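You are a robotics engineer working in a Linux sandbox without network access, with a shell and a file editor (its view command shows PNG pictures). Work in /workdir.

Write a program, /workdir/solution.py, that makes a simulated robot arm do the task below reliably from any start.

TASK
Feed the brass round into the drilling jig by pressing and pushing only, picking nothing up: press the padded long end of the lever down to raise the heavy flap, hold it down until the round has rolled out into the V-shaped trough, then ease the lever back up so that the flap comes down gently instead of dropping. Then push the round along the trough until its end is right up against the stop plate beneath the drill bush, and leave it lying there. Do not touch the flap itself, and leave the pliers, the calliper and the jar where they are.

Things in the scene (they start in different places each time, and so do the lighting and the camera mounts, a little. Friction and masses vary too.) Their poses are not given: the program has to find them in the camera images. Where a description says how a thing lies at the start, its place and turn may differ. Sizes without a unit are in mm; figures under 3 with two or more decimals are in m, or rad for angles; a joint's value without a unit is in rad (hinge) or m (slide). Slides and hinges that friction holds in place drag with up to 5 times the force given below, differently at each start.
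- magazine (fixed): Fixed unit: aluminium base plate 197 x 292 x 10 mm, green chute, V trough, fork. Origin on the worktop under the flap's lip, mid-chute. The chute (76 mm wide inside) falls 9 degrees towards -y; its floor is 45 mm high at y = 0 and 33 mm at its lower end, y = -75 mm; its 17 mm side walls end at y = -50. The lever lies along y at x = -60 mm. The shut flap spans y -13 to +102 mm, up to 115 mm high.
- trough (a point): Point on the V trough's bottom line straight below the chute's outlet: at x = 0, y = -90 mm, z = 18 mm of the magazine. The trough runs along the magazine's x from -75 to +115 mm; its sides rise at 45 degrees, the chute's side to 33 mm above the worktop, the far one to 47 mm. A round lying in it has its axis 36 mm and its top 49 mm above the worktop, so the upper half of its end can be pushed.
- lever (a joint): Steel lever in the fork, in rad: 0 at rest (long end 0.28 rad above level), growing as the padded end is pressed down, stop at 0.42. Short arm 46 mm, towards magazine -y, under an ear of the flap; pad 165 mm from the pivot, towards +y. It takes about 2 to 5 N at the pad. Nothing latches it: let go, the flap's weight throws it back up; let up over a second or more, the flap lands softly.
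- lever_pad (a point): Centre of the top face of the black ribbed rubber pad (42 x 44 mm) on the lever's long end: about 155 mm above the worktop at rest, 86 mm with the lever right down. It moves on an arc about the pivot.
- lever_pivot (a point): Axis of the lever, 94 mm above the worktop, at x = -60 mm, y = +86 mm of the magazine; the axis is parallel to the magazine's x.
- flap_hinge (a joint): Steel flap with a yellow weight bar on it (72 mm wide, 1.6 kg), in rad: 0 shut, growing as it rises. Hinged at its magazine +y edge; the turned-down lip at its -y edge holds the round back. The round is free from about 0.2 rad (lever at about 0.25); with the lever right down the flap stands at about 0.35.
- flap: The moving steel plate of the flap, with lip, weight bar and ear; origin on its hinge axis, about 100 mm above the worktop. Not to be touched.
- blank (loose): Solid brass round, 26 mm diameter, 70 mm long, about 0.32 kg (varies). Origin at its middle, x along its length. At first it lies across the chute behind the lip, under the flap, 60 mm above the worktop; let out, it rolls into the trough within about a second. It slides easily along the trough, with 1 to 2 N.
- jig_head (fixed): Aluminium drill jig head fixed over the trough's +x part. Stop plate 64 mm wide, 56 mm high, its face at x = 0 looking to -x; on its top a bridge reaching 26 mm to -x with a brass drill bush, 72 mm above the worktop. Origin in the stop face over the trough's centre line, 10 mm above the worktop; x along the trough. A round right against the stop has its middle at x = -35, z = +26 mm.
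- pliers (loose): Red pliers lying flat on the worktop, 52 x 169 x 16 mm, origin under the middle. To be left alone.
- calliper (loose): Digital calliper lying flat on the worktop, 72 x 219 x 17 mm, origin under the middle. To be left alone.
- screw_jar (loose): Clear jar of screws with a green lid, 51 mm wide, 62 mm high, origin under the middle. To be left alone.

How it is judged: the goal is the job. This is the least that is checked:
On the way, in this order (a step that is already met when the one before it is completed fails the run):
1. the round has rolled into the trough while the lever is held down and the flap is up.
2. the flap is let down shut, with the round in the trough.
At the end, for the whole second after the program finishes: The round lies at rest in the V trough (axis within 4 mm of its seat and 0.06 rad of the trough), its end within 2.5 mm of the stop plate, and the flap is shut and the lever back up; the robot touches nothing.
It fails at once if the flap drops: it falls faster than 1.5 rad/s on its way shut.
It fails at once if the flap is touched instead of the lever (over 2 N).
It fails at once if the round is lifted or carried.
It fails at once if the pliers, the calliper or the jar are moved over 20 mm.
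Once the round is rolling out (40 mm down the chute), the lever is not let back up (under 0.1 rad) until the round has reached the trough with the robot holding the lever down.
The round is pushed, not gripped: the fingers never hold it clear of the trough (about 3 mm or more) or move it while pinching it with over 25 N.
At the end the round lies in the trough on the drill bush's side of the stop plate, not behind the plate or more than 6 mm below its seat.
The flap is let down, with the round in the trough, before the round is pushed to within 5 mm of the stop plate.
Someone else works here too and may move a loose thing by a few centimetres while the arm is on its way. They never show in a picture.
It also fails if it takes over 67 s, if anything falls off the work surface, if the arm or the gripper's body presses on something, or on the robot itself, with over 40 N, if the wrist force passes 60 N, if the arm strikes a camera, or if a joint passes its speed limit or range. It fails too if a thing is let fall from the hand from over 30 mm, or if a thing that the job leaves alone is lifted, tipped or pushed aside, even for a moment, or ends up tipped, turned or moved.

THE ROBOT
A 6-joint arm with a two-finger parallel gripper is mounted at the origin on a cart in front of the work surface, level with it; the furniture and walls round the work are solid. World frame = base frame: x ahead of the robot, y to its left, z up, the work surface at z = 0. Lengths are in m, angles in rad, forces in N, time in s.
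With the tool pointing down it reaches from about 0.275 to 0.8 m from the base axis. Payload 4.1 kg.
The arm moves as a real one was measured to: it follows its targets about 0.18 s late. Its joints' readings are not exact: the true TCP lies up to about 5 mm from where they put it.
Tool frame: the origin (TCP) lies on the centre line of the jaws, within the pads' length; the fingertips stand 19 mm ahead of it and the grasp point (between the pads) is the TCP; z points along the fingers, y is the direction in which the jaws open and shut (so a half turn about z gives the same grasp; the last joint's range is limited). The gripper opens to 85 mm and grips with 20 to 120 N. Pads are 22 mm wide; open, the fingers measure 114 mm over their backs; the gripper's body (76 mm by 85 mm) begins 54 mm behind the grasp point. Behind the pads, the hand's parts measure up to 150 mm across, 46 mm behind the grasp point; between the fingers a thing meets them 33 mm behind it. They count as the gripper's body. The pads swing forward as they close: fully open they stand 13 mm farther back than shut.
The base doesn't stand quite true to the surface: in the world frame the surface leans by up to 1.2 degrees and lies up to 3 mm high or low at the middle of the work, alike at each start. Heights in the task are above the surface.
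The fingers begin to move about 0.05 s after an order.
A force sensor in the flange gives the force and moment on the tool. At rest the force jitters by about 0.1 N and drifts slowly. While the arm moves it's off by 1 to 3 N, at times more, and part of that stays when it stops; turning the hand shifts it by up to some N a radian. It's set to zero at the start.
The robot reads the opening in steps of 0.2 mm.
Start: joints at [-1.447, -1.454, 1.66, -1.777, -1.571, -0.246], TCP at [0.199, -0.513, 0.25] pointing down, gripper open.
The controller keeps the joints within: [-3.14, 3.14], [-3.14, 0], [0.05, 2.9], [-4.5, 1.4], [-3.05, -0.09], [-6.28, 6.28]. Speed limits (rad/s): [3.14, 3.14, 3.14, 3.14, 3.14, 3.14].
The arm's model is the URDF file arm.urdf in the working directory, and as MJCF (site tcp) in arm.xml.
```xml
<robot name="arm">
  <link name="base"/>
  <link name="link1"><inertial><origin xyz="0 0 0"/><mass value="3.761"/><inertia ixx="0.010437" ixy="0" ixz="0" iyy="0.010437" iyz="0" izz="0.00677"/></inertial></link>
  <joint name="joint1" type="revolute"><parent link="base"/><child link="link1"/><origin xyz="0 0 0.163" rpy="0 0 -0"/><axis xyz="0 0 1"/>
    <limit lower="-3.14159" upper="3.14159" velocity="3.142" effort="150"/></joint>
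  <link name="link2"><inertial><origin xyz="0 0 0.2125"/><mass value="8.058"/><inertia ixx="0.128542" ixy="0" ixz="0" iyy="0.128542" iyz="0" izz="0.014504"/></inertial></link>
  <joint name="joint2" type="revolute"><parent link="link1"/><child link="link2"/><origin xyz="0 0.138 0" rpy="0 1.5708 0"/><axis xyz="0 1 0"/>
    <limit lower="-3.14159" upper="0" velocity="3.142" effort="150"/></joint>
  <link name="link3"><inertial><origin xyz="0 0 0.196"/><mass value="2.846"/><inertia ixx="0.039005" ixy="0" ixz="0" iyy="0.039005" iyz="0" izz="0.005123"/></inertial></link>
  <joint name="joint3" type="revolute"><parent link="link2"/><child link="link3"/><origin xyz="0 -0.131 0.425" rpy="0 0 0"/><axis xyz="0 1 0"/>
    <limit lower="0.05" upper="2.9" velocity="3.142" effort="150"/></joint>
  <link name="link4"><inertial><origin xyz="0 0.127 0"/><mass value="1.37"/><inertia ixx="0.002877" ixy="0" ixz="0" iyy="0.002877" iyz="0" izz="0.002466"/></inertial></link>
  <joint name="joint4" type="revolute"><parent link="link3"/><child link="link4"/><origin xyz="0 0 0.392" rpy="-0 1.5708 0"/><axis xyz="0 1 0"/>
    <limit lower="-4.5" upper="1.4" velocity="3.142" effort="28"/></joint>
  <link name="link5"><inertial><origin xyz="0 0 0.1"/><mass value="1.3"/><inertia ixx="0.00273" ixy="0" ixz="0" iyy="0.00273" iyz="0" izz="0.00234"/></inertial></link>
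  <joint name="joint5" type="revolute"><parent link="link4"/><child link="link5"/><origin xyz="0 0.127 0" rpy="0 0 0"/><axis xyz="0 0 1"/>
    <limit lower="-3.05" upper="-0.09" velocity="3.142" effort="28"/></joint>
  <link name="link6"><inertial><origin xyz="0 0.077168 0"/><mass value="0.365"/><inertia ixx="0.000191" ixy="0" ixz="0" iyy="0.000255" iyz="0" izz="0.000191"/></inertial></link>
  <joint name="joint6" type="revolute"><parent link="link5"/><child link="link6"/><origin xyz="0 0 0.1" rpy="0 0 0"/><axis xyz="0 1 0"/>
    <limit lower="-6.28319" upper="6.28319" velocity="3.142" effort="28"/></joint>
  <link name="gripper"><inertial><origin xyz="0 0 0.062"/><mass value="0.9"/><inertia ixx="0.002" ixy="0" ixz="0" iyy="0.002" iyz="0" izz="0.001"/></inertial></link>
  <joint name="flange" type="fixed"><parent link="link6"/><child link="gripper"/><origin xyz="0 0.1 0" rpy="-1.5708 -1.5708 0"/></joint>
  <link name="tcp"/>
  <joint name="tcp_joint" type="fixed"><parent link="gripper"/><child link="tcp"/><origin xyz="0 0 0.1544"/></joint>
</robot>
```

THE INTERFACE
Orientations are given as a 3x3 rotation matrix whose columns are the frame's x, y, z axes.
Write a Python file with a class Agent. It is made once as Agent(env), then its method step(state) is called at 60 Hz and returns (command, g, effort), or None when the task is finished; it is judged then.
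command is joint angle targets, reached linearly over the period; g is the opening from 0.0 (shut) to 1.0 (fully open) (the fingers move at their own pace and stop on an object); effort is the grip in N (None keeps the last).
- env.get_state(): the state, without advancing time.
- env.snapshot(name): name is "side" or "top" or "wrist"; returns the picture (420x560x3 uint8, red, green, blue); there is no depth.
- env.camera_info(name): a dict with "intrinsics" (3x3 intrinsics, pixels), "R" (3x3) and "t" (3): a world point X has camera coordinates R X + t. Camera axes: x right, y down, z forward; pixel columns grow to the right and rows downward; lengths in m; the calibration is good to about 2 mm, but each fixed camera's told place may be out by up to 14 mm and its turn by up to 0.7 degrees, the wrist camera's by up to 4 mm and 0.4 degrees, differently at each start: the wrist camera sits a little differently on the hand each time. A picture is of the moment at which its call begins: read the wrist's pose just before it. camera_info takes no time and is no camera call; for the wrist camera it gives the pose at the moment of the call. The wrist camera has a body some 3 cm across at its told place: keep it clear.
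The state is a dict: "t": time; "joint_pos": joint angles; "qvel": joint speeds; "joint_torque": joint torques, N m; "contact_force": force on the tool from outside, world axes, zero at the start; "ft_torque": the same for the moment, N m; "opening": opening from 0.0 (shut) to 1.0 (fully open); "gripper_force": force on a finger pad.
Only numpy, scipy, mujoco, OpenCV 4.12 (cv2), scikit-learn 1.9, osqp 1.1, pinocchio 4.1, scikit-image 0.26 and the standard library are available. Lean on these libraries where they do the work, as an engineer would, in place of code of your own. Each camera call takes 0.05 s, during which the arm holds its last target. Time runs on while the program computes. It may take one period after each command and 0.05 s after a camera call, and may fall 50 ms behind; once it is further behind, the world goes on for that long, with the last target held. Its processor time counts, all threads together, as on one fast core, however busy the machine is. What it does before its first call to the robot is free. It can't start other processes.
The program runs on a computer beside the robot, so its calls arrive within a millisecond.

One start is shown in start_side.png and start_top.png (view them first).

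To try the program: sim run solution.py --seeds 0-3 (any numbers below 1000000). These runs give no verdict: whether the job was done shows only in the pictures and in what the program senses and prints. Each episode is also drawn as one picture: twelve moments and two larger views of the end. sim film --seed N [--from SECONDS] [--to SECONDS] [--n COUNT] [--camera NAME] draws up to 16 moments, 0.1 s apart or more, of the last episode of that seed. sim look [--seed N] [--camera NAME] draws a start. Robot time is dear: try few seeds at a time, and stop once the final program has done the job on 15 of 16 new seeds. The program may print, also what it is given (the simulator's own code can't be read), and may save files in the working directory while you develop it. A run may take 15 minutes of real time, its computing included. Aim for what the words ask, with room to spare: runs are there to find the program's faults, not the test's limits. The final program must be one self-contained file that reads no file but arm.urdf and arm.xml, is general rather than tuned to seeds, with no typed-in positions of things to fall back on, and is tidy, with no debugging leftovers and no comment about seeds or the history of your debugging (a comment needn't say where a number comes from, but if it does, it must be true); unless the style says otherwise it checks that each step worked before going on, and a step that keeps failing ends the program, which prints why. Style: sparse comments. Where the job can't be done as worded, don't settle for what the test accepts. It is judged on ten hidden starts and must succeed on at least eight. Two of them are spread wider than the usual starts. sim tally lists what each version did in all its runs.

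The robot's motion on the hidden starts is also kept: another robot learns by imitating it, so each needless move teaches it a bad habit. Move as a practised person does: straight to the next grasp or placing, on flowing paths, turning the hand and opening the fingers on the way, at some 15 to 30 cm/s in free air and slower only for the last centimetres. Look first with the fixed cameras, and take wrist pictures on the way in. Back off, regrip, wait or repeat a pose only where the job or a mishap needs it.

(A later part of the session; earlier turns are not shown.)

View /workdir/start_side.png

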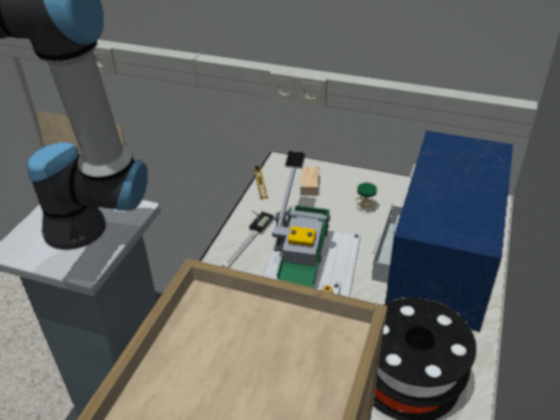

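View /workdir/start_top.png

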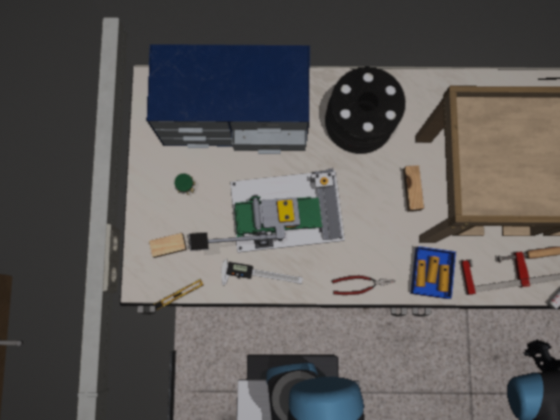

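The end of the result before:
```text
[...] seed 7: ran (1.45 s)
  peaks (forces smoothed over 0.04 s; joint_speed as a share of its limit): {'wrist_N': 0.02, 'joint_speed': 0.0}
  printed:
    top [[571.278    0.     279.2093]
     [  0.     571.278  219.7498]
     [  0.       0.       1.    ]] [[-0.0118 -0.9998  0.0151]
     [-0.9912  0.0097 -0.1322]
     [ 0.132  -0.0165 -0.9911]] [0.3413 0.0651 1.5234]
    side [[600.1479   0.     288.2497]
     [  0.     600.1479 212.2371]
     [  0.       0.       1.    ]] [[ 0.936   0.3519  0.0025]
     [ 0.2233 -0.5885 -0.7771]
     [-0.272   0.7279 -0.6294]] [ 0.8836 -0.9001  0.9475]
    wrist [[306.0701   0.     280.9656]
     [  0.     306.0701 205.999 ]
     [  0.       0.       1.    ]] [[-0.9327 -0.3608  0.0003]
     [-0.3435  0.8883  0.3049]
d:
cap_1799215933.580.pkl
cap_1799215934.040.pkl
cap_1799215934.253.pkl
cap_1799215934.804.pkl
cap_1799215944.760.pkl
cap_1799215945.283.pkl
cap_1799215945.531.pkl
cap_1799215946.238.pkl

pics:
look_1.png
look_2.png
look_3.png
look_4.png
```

```bash
cd /workdir; cat > v.py <<'E'
import pickle,glob,cv2,numpy as np
fs=sorted(glob.glob('d/cap_*'))
T=[]
for f in fs:
    d=pickle.load(open(f,'rb')); c=d['top'][0]; print(-c['R'].T@c['t'])
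    T.append(cv2.resize(d['top'][1][120:320,130:410],None,fx=2.4,fy=2.4,interpolation=cv2.INTER_CUBIC))
cv2.imwrite('pics/t.png',np.vstack([np.hstack(T[:3]),np.hstack(T[3:6]),np.hstack(T[6:]+[T[0]*0])])[:,:,::-1])
cv2.imwrite('pics/w.png',d['wrist'][1][:,:,::-1])
E
python3 v.py
```

View /workdir/pics/t.png

View /workdir/pics/w.png

```text
[0.34202997 0.06036723 1.52454141]
[0.33598486 0.04871988 1.5623711 ]
[0.3523388  0.06795334 1.53525612]
[0.35018214 0.04884594 1.55534856]
[0.32324667 0.05594641 1.55030413]
[0.34573762 0.05746698 1.51755288]
[0.32760465 0.03916859 1.5567171 ]
[0.34131773 0.06507416 1.52338326]
```

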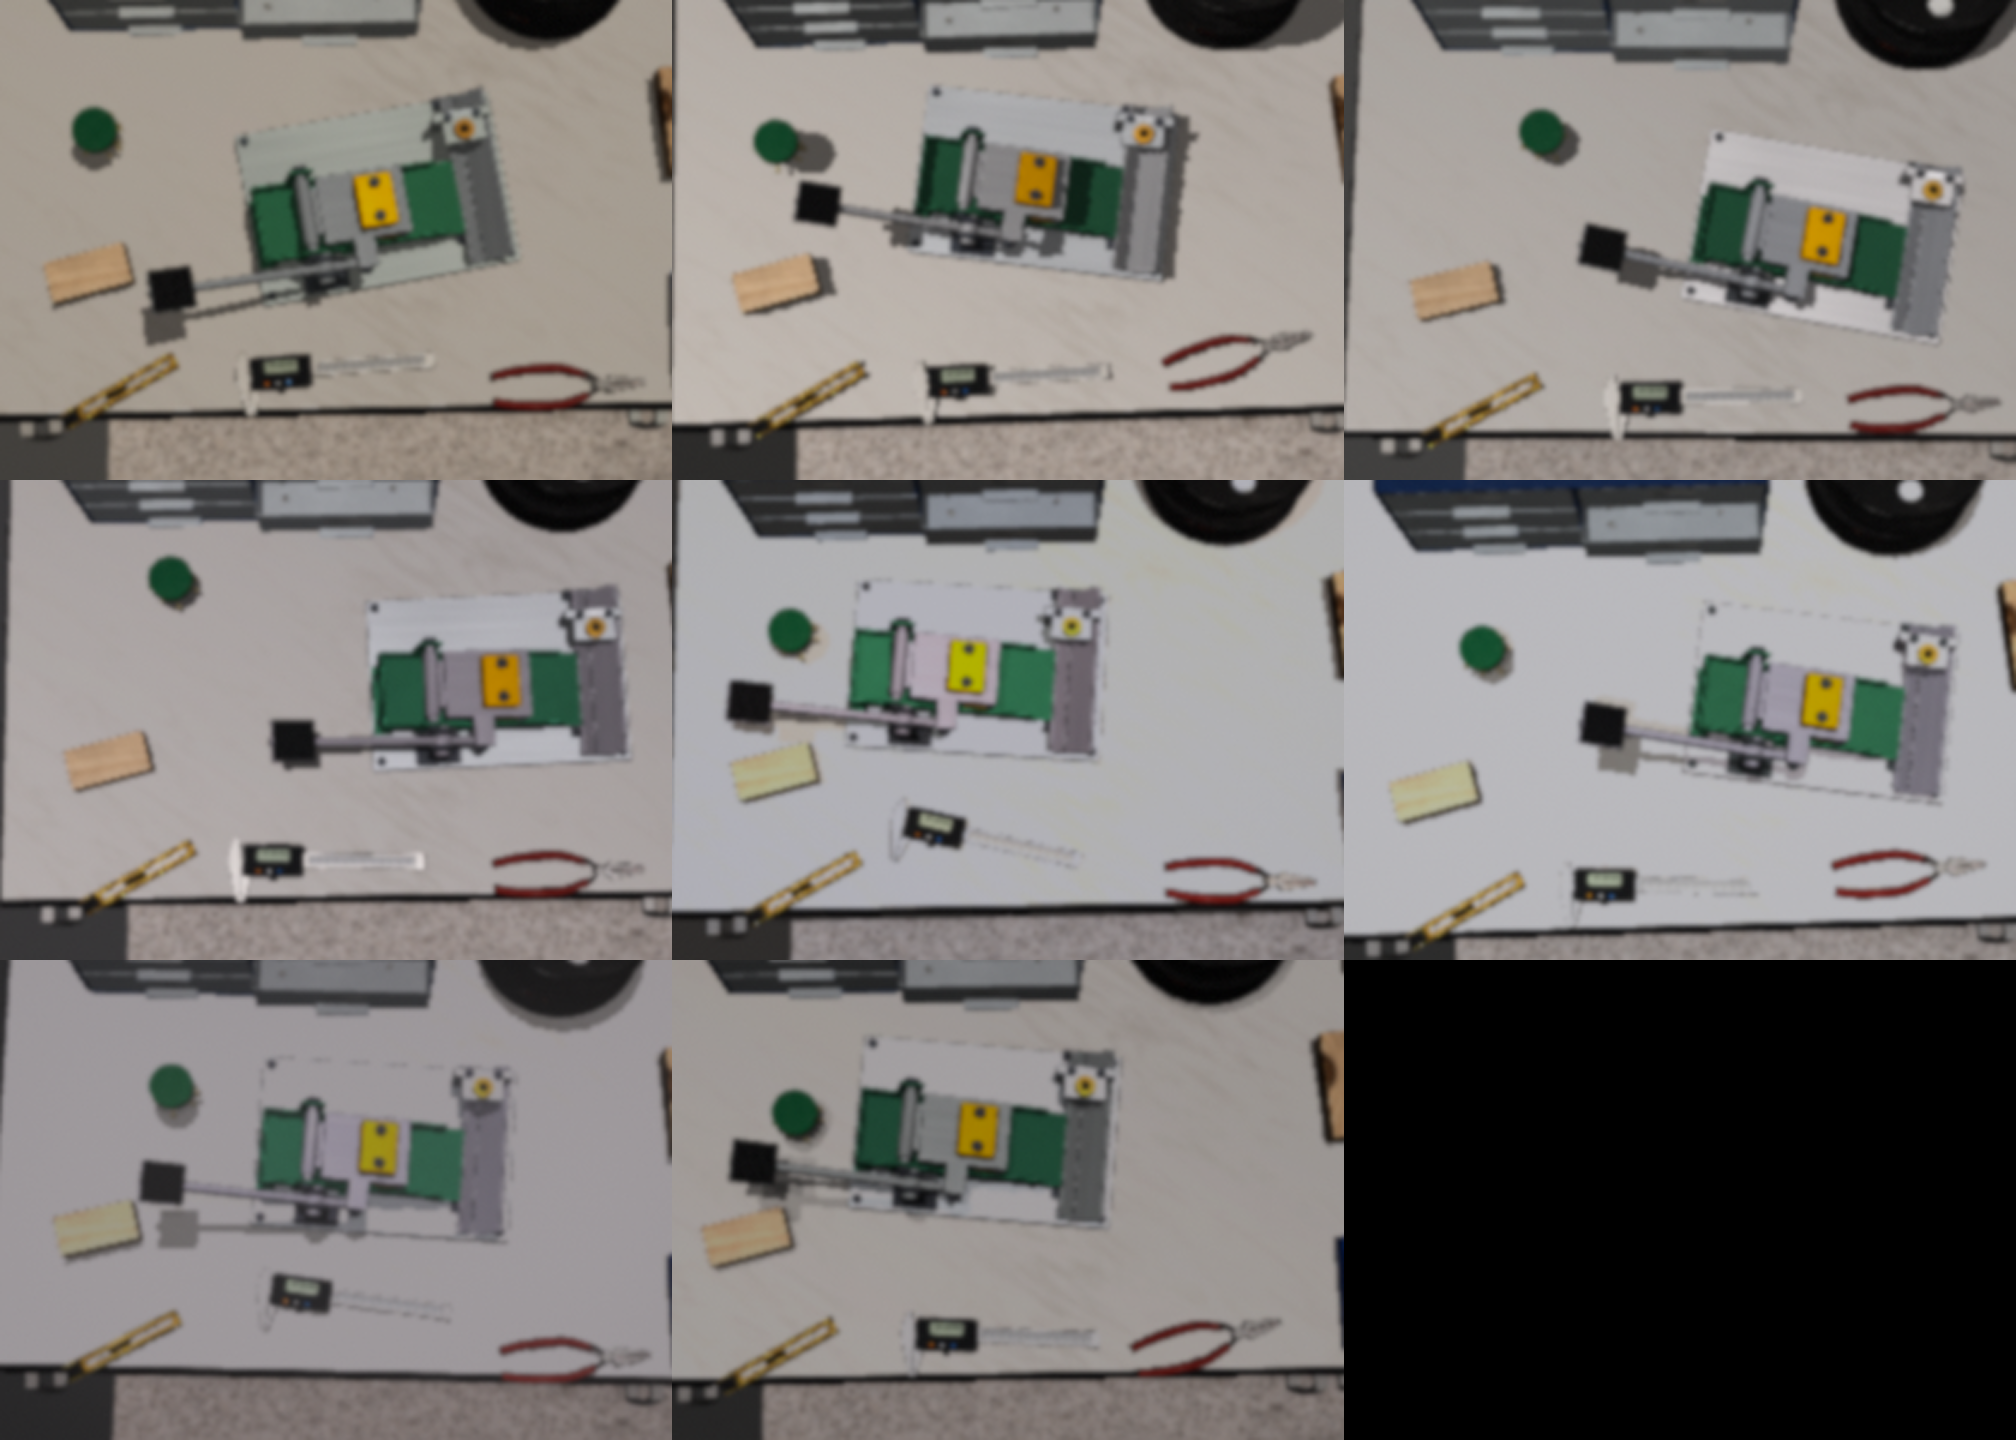

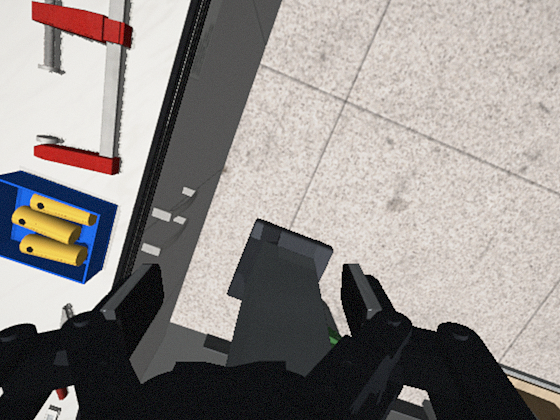

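```bash
cd /workdir; cat > v.py <<'E'
import pickle,glob,cv2,numpy as np,mujoco
np.set_printoptions(precision=4,suppress=True)
fs=sorted(glob.glob('d/cap_*'))
def bp(c,uv,z):
    o=-c['R'].T@c['t']; d=c['R'].T@np.linalg.solve(c['intrinsics'],[*uv,1]); return o+d*(z-o[2])/d[2]
P=[((171,288),(377,199),(464,128)),((818,203),(1036,179),(1144,133)),((1603,247),(1824,236),(1933,189)),((294,742),(502,680),(596,627)),((750,703),(967,666),(1072,626)),((1603,724),(1823,701),(1928,653)),((163,1182),(379,1148),(483,1087)),((753,1162),(978,1129),(1085,1085))]
for f,p in zip(fs,P):
    d=pickle.load(open(f,'rb')); c=d['top'][0]
    uv=[((a%672+.5)/2.4-.5+130,(b%480+.5)/2.4-.5+120) for a,b in p]
    X=[bp(c,u,z) for u,z in zip(uv,(.155,.112,.075))]
    v=X[0]-X[1]; yaw=np.arctan2(v[1],v[0])-np.pi/2-np.arcsin(.06/np.linalg.norm(v[:2]))
    R=np.array([[np.cos(yaw),-np.sin(yaw),0],[np.sin(yaw),np.cos(yaw),0],[0,0,1]])
    o=X[0]-R@[-.06,.24,.155]
    print(o,np.degrees(yaw).round(1),R.T@(X[1]-o),R.T@(X[2]-o))
m=mujoco.MjModel.from_xml_path('arm.xml');D=mujoco.MjData(m);D.qpos[:]=d['state']['joint_pos'];mujoco.mj_kinematics(m,D)
R=D.site_xmat[0].reshape(3,3);p=D.site_xpos[0];c=d['wrist'][0]
print(R,p,R.T@(-c['R'].T@c['t']-p),R.T@c['R'].T)
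E
python3 v.py
```

```text
[0.5552 0.0314 0.    ] 8.6 [-0.      0.0198  0.112 ] [ 0.0654 -0.0865  0.075 ]
[0.604  0.0407 0.    ] -8.7 [0.     0.0187 0.112 ] [ 0.0722 -0.0924  0.075 ]
[ 0.5529 -0.0694  0.    ] -11.0 [-0.      0.0191  0.112 ] [ 0.0784 -0.0894  0.075 ]
[ 0.5724 -0.114   0.    ] 2.1 [0.     0.0181 0.112 ] [ 0.059  -0.0923  0.075 ]
[0.5968 0.1053 0.    ] -4.9 [-0.      0.0217  0.112 ] [ 0.0583 -0.0881  0.075 ]
[ 0.5575 -0.0893  0.    ] -9.9 [0.     0.0215 0.112 ] [ 0.0728 -0.0856  0.075 ]
[0.5816 0.0114 0.    ] -2.8 [-0.     0.02   0.112] [ 0.0832 -0.0892  0.075 ]
[0.6031 0.0774 0.    ] -5.2 [-0.      0.0186  0.112 ] [ 0.0642 -0.0909  0.075 ]
[[ 0.3614 -0.9324 -0.    ]
 [-0.9324 -0.3614  0.    ]
 [-0.      0.     -1.    ]] [ 0.1988 -0.5128  0.2503] [ 0.079   0.0127 -0.1245] [[-0.0007 -0.9524 -0.3049]
 [ 1.     -0.0007  0.    ]
 [-0.0002 -0.3049  0.9524]]
```

```bash
cd /workdir; cat > base.py <<'E'
import numpy as np, cv2, mujoco, pickle, time
from scipy.spatial.transform import Rotation as Rot
def rz(a): return Rot.from_rotvec([0,0,a]).as_matrix()
class Arm:
    def __init__(s):
        s.m=mujoco.MjModel.from_xml_path('arm.xml'); s.d=mujoco.MjData(s.m)
    def fk(s,q):
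        s.d.qpos[:]=q; mujoco.mj_kinematics(s.m,s.d); return s.d.site_xpos[0].copy(), s.d.site_xmat[0].reshape(3,3).copy()
    def ik(s,p,R,q):
        q=q.copy();J=np.zeros((6,6))
        for _ in range(10):
            a,B=s.fk(q); e=np.r_[p-a,Rot.from_matrix(R@B.T).as_rotvec()]
            if abs(e).max()<1e-6: break
            mujoco.mj_comPos(s.m,s.d); mujoco.mj_jacSite(s.m,s.d,J[:3],J[3:],0)
            q+=np.linalg.solve(J,e)
        return q
def bp(c,uv,z):
    o=-c['R'].T@c['t']; d=c['R'].T@np.linalg.solve(c['intrinsics'],[*uv,1]); return o+d*(z-o[2])/d[2]
def coarse(c,im):
    f=cv2.GaussianBlur(im,(3,3),0).astype(np.float32); r,g,b=f[...,0],f[...,1],f[...,2]
    Y=(np.minimum(r,g)-b)/(np.maximum(r,g)+20); G=(g-r)/(g+20); V=f.max(2)
    def blobs(m,z):
        n,l,st,ce=cv2.connectedComponentsWithStats(m.astype(np.uint8)); return [(st[i,4],bp(c,ce[i],z)) for i in range(1,n)]
    ys=[p for a,p in blobs(Y>.45,.115) if 150<a<500]
    ps=[p for a,p in blobs(cv2.morphologyEx((V<45).astype(np.uint8),cv2.MORPH_OPEN,np.ones((7,7))),.155) if 180<a<450]
    e,y,p=min(((abs(np.linalg.norm((p-y)[:2])-.228),y,p) for y in ys for p in ps),key=lambda t:t[0])
    v=p-y; yaw=np.arctan2(v[1],v[0])-np.arctan2(.22,-.06)
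    return p-rz(yaw)@[-.06,.24,.155],yaw,e
E
cat > t.py <<'E'
from base import *
import glob
for f in sorted(glob.glob('d/cap_*')):
    d=pickle.load(open(f,'rb')); print(coarse(*d['top']))
E
python3 t.py
(cat base.py; cat <<'E'
class Agent:
    def __init__(s,env):
        s.env=env; s.arm=Arm(); s.g=s.run()
    def step(s,st):
        s.st=st; return next(s.g,None)
    def go(s,p,R,T):
        p0,R0=s.arm.fk(s.q); w=Rot.from_matrix(R@R0.T).as_rotvec(); n=int(T*60)
        for i in range(1,n+30):
            u=min(i/n,1); u=u*u*(3-2*u)
            s.q=s.arm.ik(p0+(p-p0)*u,Rot.from_rotvec(w*u).as_matrix()@R0,s.q)
            yield s.q,0.,20
    def run(s):
        e=s.env; s.q=s.st['joint_pos'].copy()
        top=(e.camera_info('top'),e.snapshot('top')); o,yaw,_=coarse(*top); print(o,yaw)
        R=rz(yaw); Rt=R@np.array([[0,-1,0],[-1,0,0],[0,0,-1.]])
        L=[]
        for p,T in (([-.14,-.2,.24],2),([-.1,-.1,.24],.6),([-.06,0,.23],.6),([-.06,.12,.22],.6),([-.06,.24,.21],.6),([.04,.1,.2],.8),([.04,-.05,.17],.8),([-.06,-.09,.13],.7)):
            yield from s.go(o+R@p,Rt,T)
            L.append((e.camera_info('wrist'),e.snapshot('wrist'),s.st,e.camera_info('top'),e.snapshot('top')))
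        pickle.dump((o,yaw,top,L),open(f'/workdir/d/sc_{o[1]:.3f}.pkl','wb'))
E
) > scout.py; sim run scout.py --seeds 0,5 || sim run scout.py --seeds 0-1; ls d
```

```text
(array([5.54189649e-01, 3.09751827e-02, 5.55111512e-17]), np.float64(0.15458316711779285), np.float64(0.002367858377473442))
(array([0.6021167 , 0.04050912, 0.        ]), np.float64(-0.15786600208556845), np.float64(0.0010251890985486511))
(array([ 5.51717308e-01, -6.96996178e-02,  2.77555756e-17]), np.float64(-0.1929946056294256), np.float64(0.0013243295935850274))
(array([ 5.70980401e-01, -1.14888288e-01,  2.77555756e-17]), np.float64(0.03275415376249513), np.float64(0.0014436982988291214))
(array([5.95732048e-01, 1.05402730e-01, 2.77555756e-17]), np.float64(-0.09156181709211664), np.float64(0.0018690934365473977))
(array([ 0.55715205, -0.09020126,  0.        ]), np.float64(-0.16991098544230954), np.float64(0.004590932218853622))
(array([3.04741465e-01, 2.25079948e-02, 2.77555756e-17]), np.float64(-4.9600717542839), np.float64(0.29723587396534223))
(array([6.00925993e-01, 7.55309202e-02, 2.77555756e-17]), np.float64(-0.09372974495522812), np.float64(0.0014995182806172846))
seed 0: ran (12.72 s)
  peaks (forces smoothed over 0.04 s; joint_speed as a share of its limit): {'wrist_N': 1.31, 'joint_speed': 0.27}
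  printed:
    [ 5.51717308e-01 -6.96996178e-02  2.77555756e-17] -0.1929946056294256
seed 5: ran (12.72 s)
  peaks (forces smoothed over 0.04 s; joint_speed as a share of its limit): {'wrist_N': 1.32, 'joint_speed': 0.36}
  printed:
    [5.95732048e-01 1.05402730e-01 2.77555756e-17] -0.09156181709211664
seed 0 drawn, picture: /workdir/pics/film_10_0.png
seed 5 drawn, picture: /workdir/pics/film_10_5.png
2 run
cap_1799215933.580.pkl
cap_1799215934.040.pkl
cap_1799215934.253.pkl
cap_1799215934.804.pkl
cap_1799215944.760.pkl
cap_1799215945.283.pkl
cap_1799215945.531.pkl
cap_1799215946.238.pkl
sc_-0.070.pkl
sc_0.105.pkl
```

```bash
cd /workdir; cat > v.py <<'E'
import pickle,glob,cv2,numpy as np
for k,f in enumerate(sorted(glob.glob('d/sc_*'))):
    o,yaw,top,L=pickle.load(open(f,'rb'))
    T=[l[1] for l in L]+[L[4][4]]
    cv2.imwrite(f'pics/s{k}.png',np.vstack([np.hstack(T[i:i+3]) for i in (0,3,6)])[:,:,::-1])
E
python3 v.py
```

View /workdir/pics/s0.png

View /workdir/pics/s1.png

View /workdir/pics/film_10_0.png

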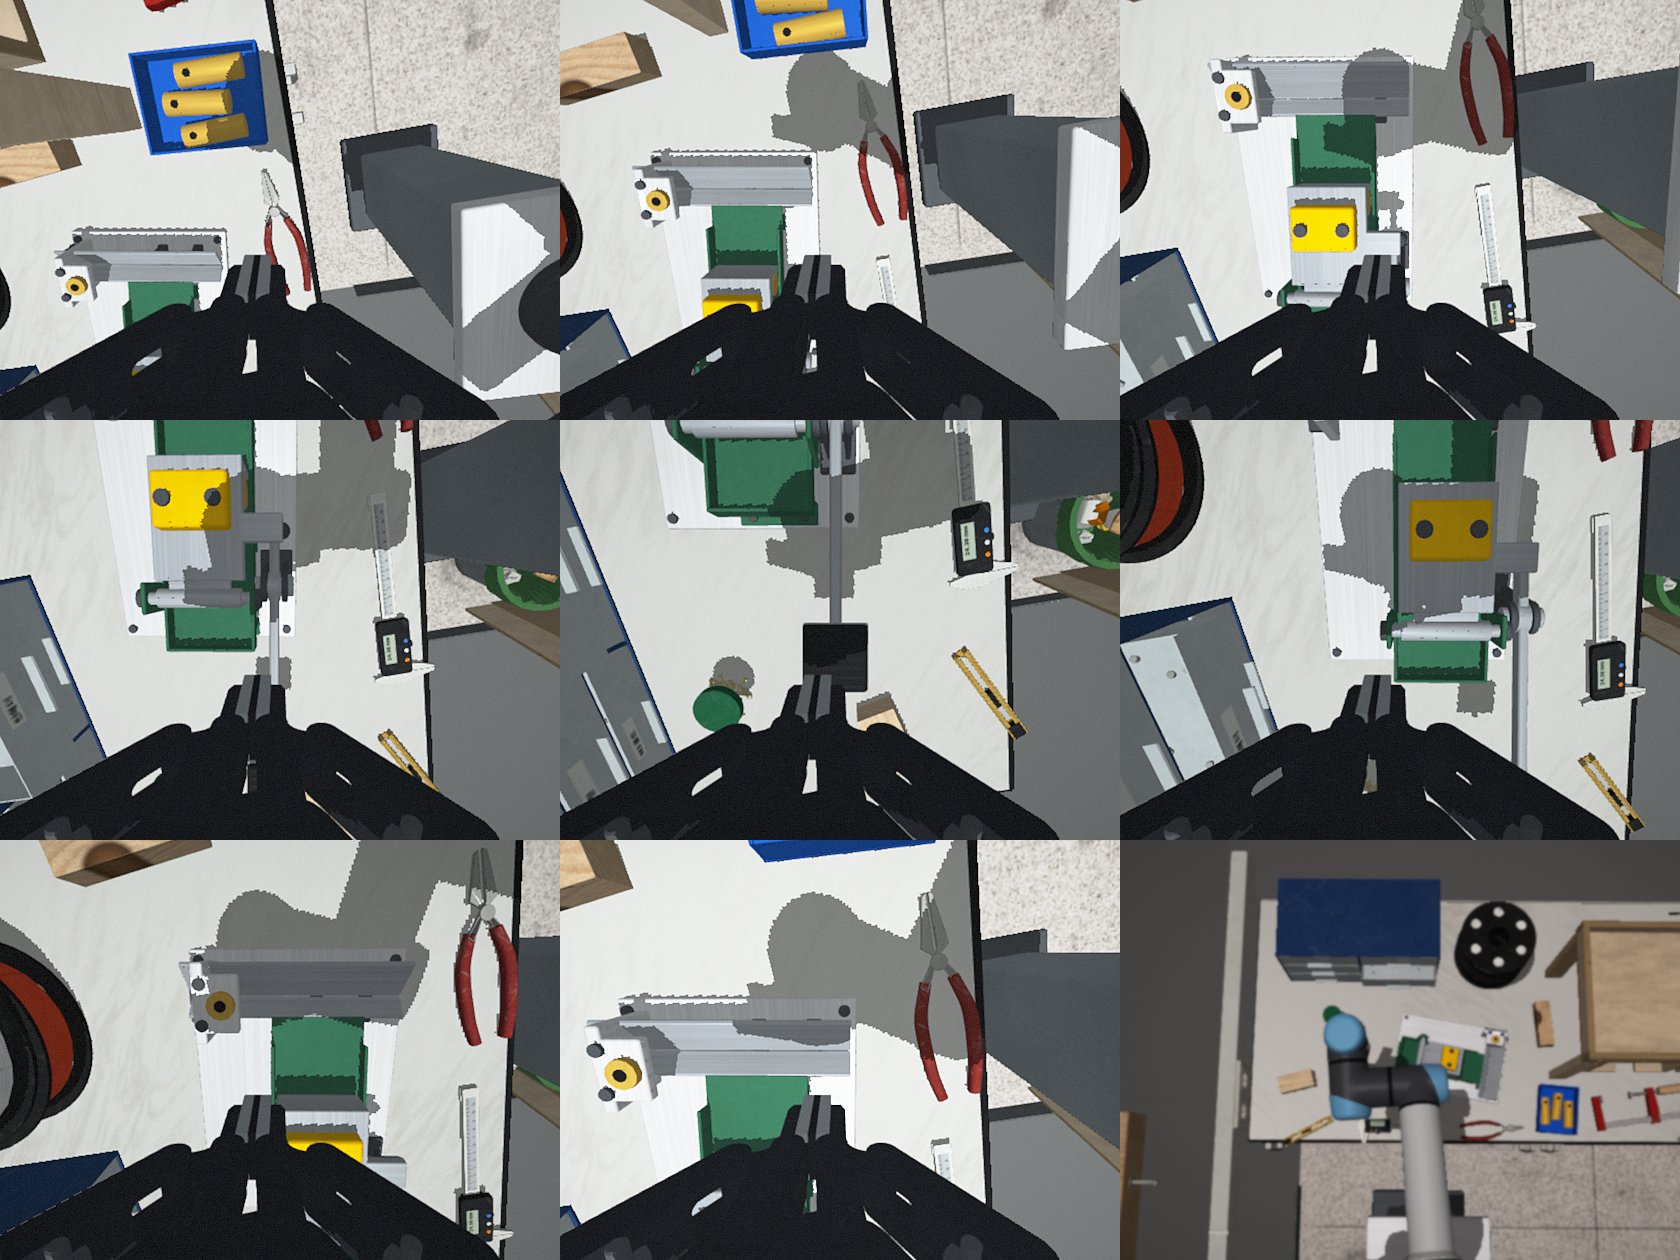

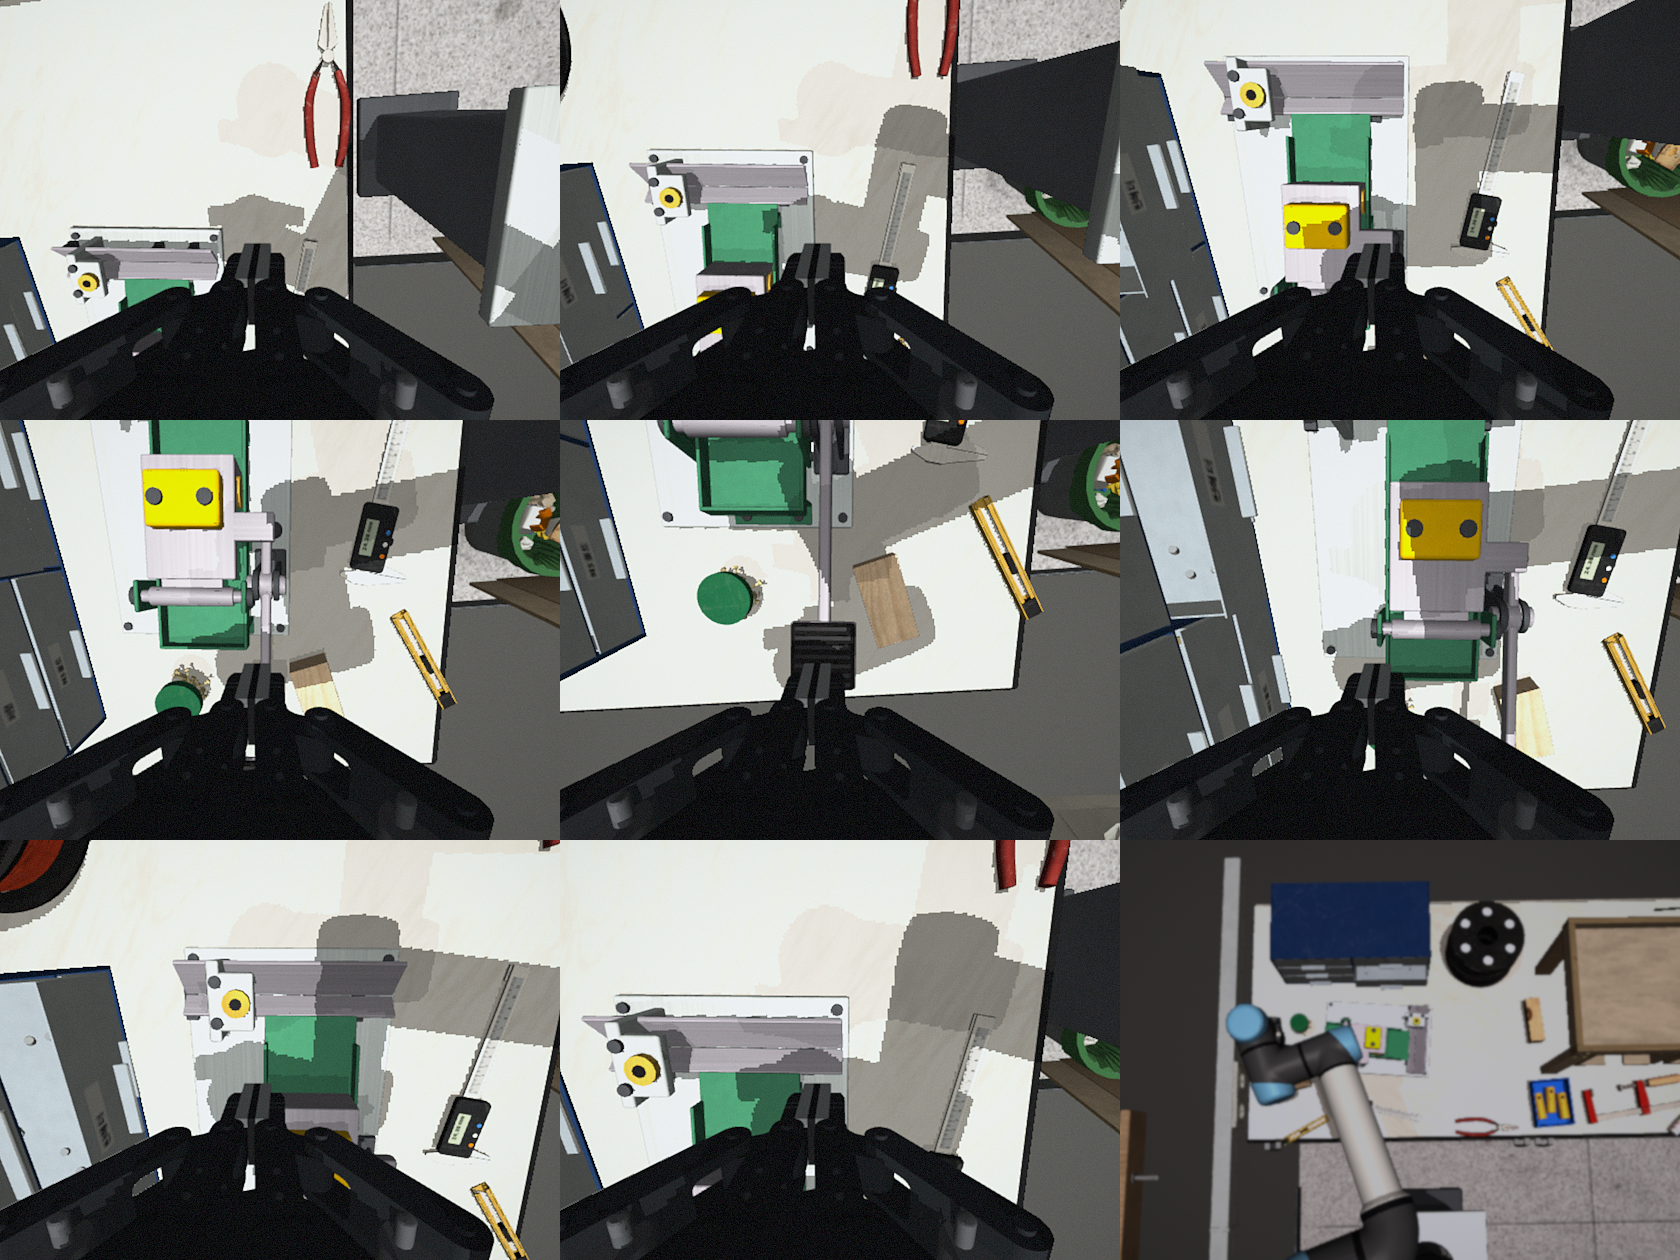

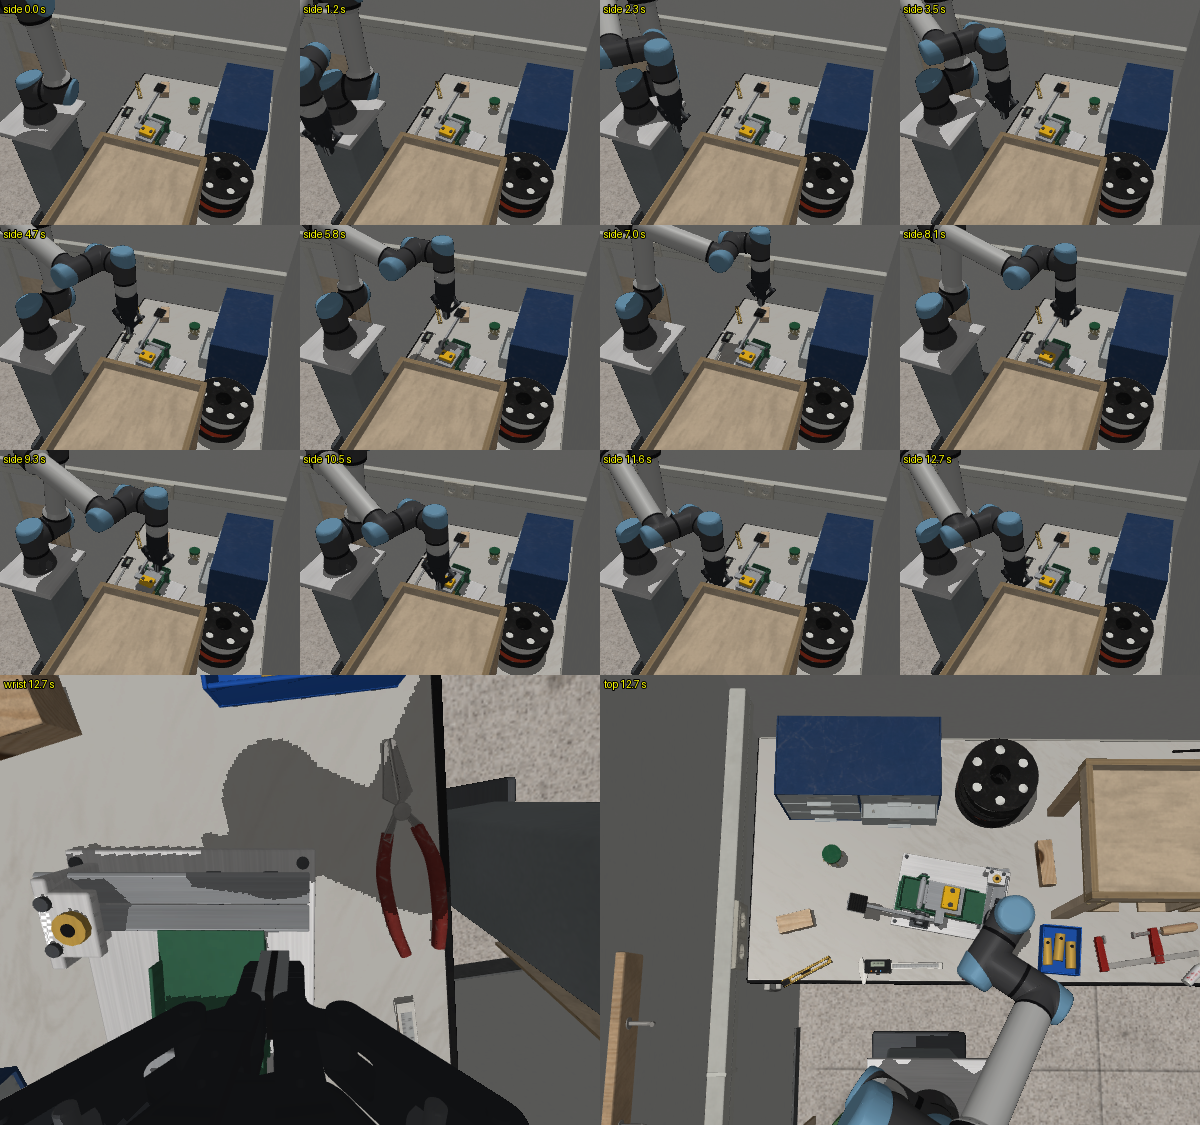

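```bash
cd /workdir; cat > tri.py <<'E'
from base import *
np.set_printoptions(precision=1,suppress=True)
P={'sc_-0.070':dict(bL={2:(1300,230),3:(161,497),5:(1424,529)},bR={2:(1342,230),3:(212,497),5:(1479,529)},bush={2:(1236,97),6:(219,1006),7:(622,1075),1:(657,201)},
spp={2:(1268,293),3:(133,628),4:(672,518),5:(1336,652)},smp={3:(286,629),4:(849,517),5:(1497,652)},smm={6:(396,958),7:(844,1010),1:(807,160)},
cL={2:(1292,115),6:(273,1017),7:(707,1076),1:(713,206)},cR={2:(1374,115),6:(363,1017),7:(808,1076),1:(783,206)},y1={3:(152,470),5:(1410,500)},y2={3:(230,529),5:(1491,560)}),
'sc_0.105':dict(bL={2:(1293,228),3:(153,496),5:(1414,528)},bR={2:(1335,228),3:(205,496),5:(1468,528)},bush={2:(1251,95),6:(235,1004),7:(640,1071),1:(670,198)},
spp={3:(128,626),4:(667,517),5:(1330,650)},smp={3:(282,627),4:(843,517)},smm={6:(390,957),7:(838,1008),1:(803,160)},spm={1:(653,159),7:(623,1008),6:(193,957)},
cL={2:(1292,114),6:(266,1016),7:(700,1073)},cR={2:(1369,114),6:(356,1016),7:(800,1073)})}
for f,PP in P.items():
    o,yaw,top,L=pickle.load(open(f'd/{f}.pkl','rb'))
    for n,ob in PP.items():
        A=np.zeros((3,3));b=np.zeros(3);rs=[]
        for k,(u,v) in ob.items():
            c=L[k][0];p=-c['R'].T@c['t'];d=c['R'].T@np.linalg.solve(c['intrinsics'],[u%560,v%420,1]);d/=np.linalg.norm(d);M=np.eye(3)-np.outer(d,d);A+=M;b+=M@p;rs.append((M,p))
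        X=np.linalg.solve(A,b);print(n,rz(yaw).T@(X-o)*1e3,np.array([np.linalg.norm(M@(X-p))*1e3 for M,p in rs]))
    for uv in ([(803,624),(867,624),(867,691)] if '70' in f else [(791,622),(856,622),(855,688)]): print(rz(yaw).T@(bp(L[4][0],(uv[0]%560,uv[1]%420),.15 if uv[1]<650 else .161)-o)*1e3)
o,yaw,top,L=pickle.load(open('d/sc_0.105.pkl','rb'))
z=lambda k,a,b:cv2.resize(L[k][1][b:b+140,a:a+180],None,fx=4,fy=4,interpolation=cv2.INTER_CUBIC)
cv2.imwrite('pics/z.png',np.vstack([np.hstack([z(4,170,180),z(7,10,140)]),np.hstack([z(3,110,10),z(6,160,90)])])[:,:,::-1])
E
python3 tri.py
```

View /workdir/pics/z.png

```text
bL [ 12.3  20.6 111.7] [1.3 0.9 1.3]
bR [-23.8  20.6 112.5] [1.4 0.8 1.4]
bush [ 74.  -88.3  65.9] [0.3 1.  0.4 1. ]
spp [ 99.4 151.5   7.5] [1.9 0.7 1.8 1.5]
smp [-79.3 150.9  12. ] [0.8 1.6 0.8]
smm [ -74.5 -121.4   12.6] [1.1 0.7 1.1]
cL [ 34.8 -72.   30.7] [2.7 1.  1.1 1.1]
cR [-45.7 -71.5  28.6] [0.9 0.9 0.5 0.3]
y1 [20.7  1.9 99. ] [1.1 1.1]
y2 [-35.3  41.9 108.7] [0.4 0.4]
[-48.8 218.5 150. ]
[-89.2 218.6 150. ]
[-89.3 260.  161. ]
bL [ 18.9  19.8 109.2] [1.4 1.  1.4]
bR [-17.5  19.9 108.9] [1.7 1.5 1.4]
bush [ 62.1 -90.1  63.4] [0.8 1.7 0.5 1.4]
spp [106.  150.6   3.6] [0.8 1.5 1.9]
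smp [-74.4 150.2   6.6] [0.5 0.5]
smm [ -69.7 -122.    10.9] [0.9 1.1 0.8]
spm [ 107.6 -121.7    4.4] [0.8 0.4 0.7]
cL [ 40.2 -72.6  26.5] [1.4 1.5 0.9]
cR [-39.7 -72.5  26.5] [0.9 1.4 0.6]
[-41.3 217.2 150. ]
[-82.2 217.3 150. ]
[-81.6 257.8 161. ]
```

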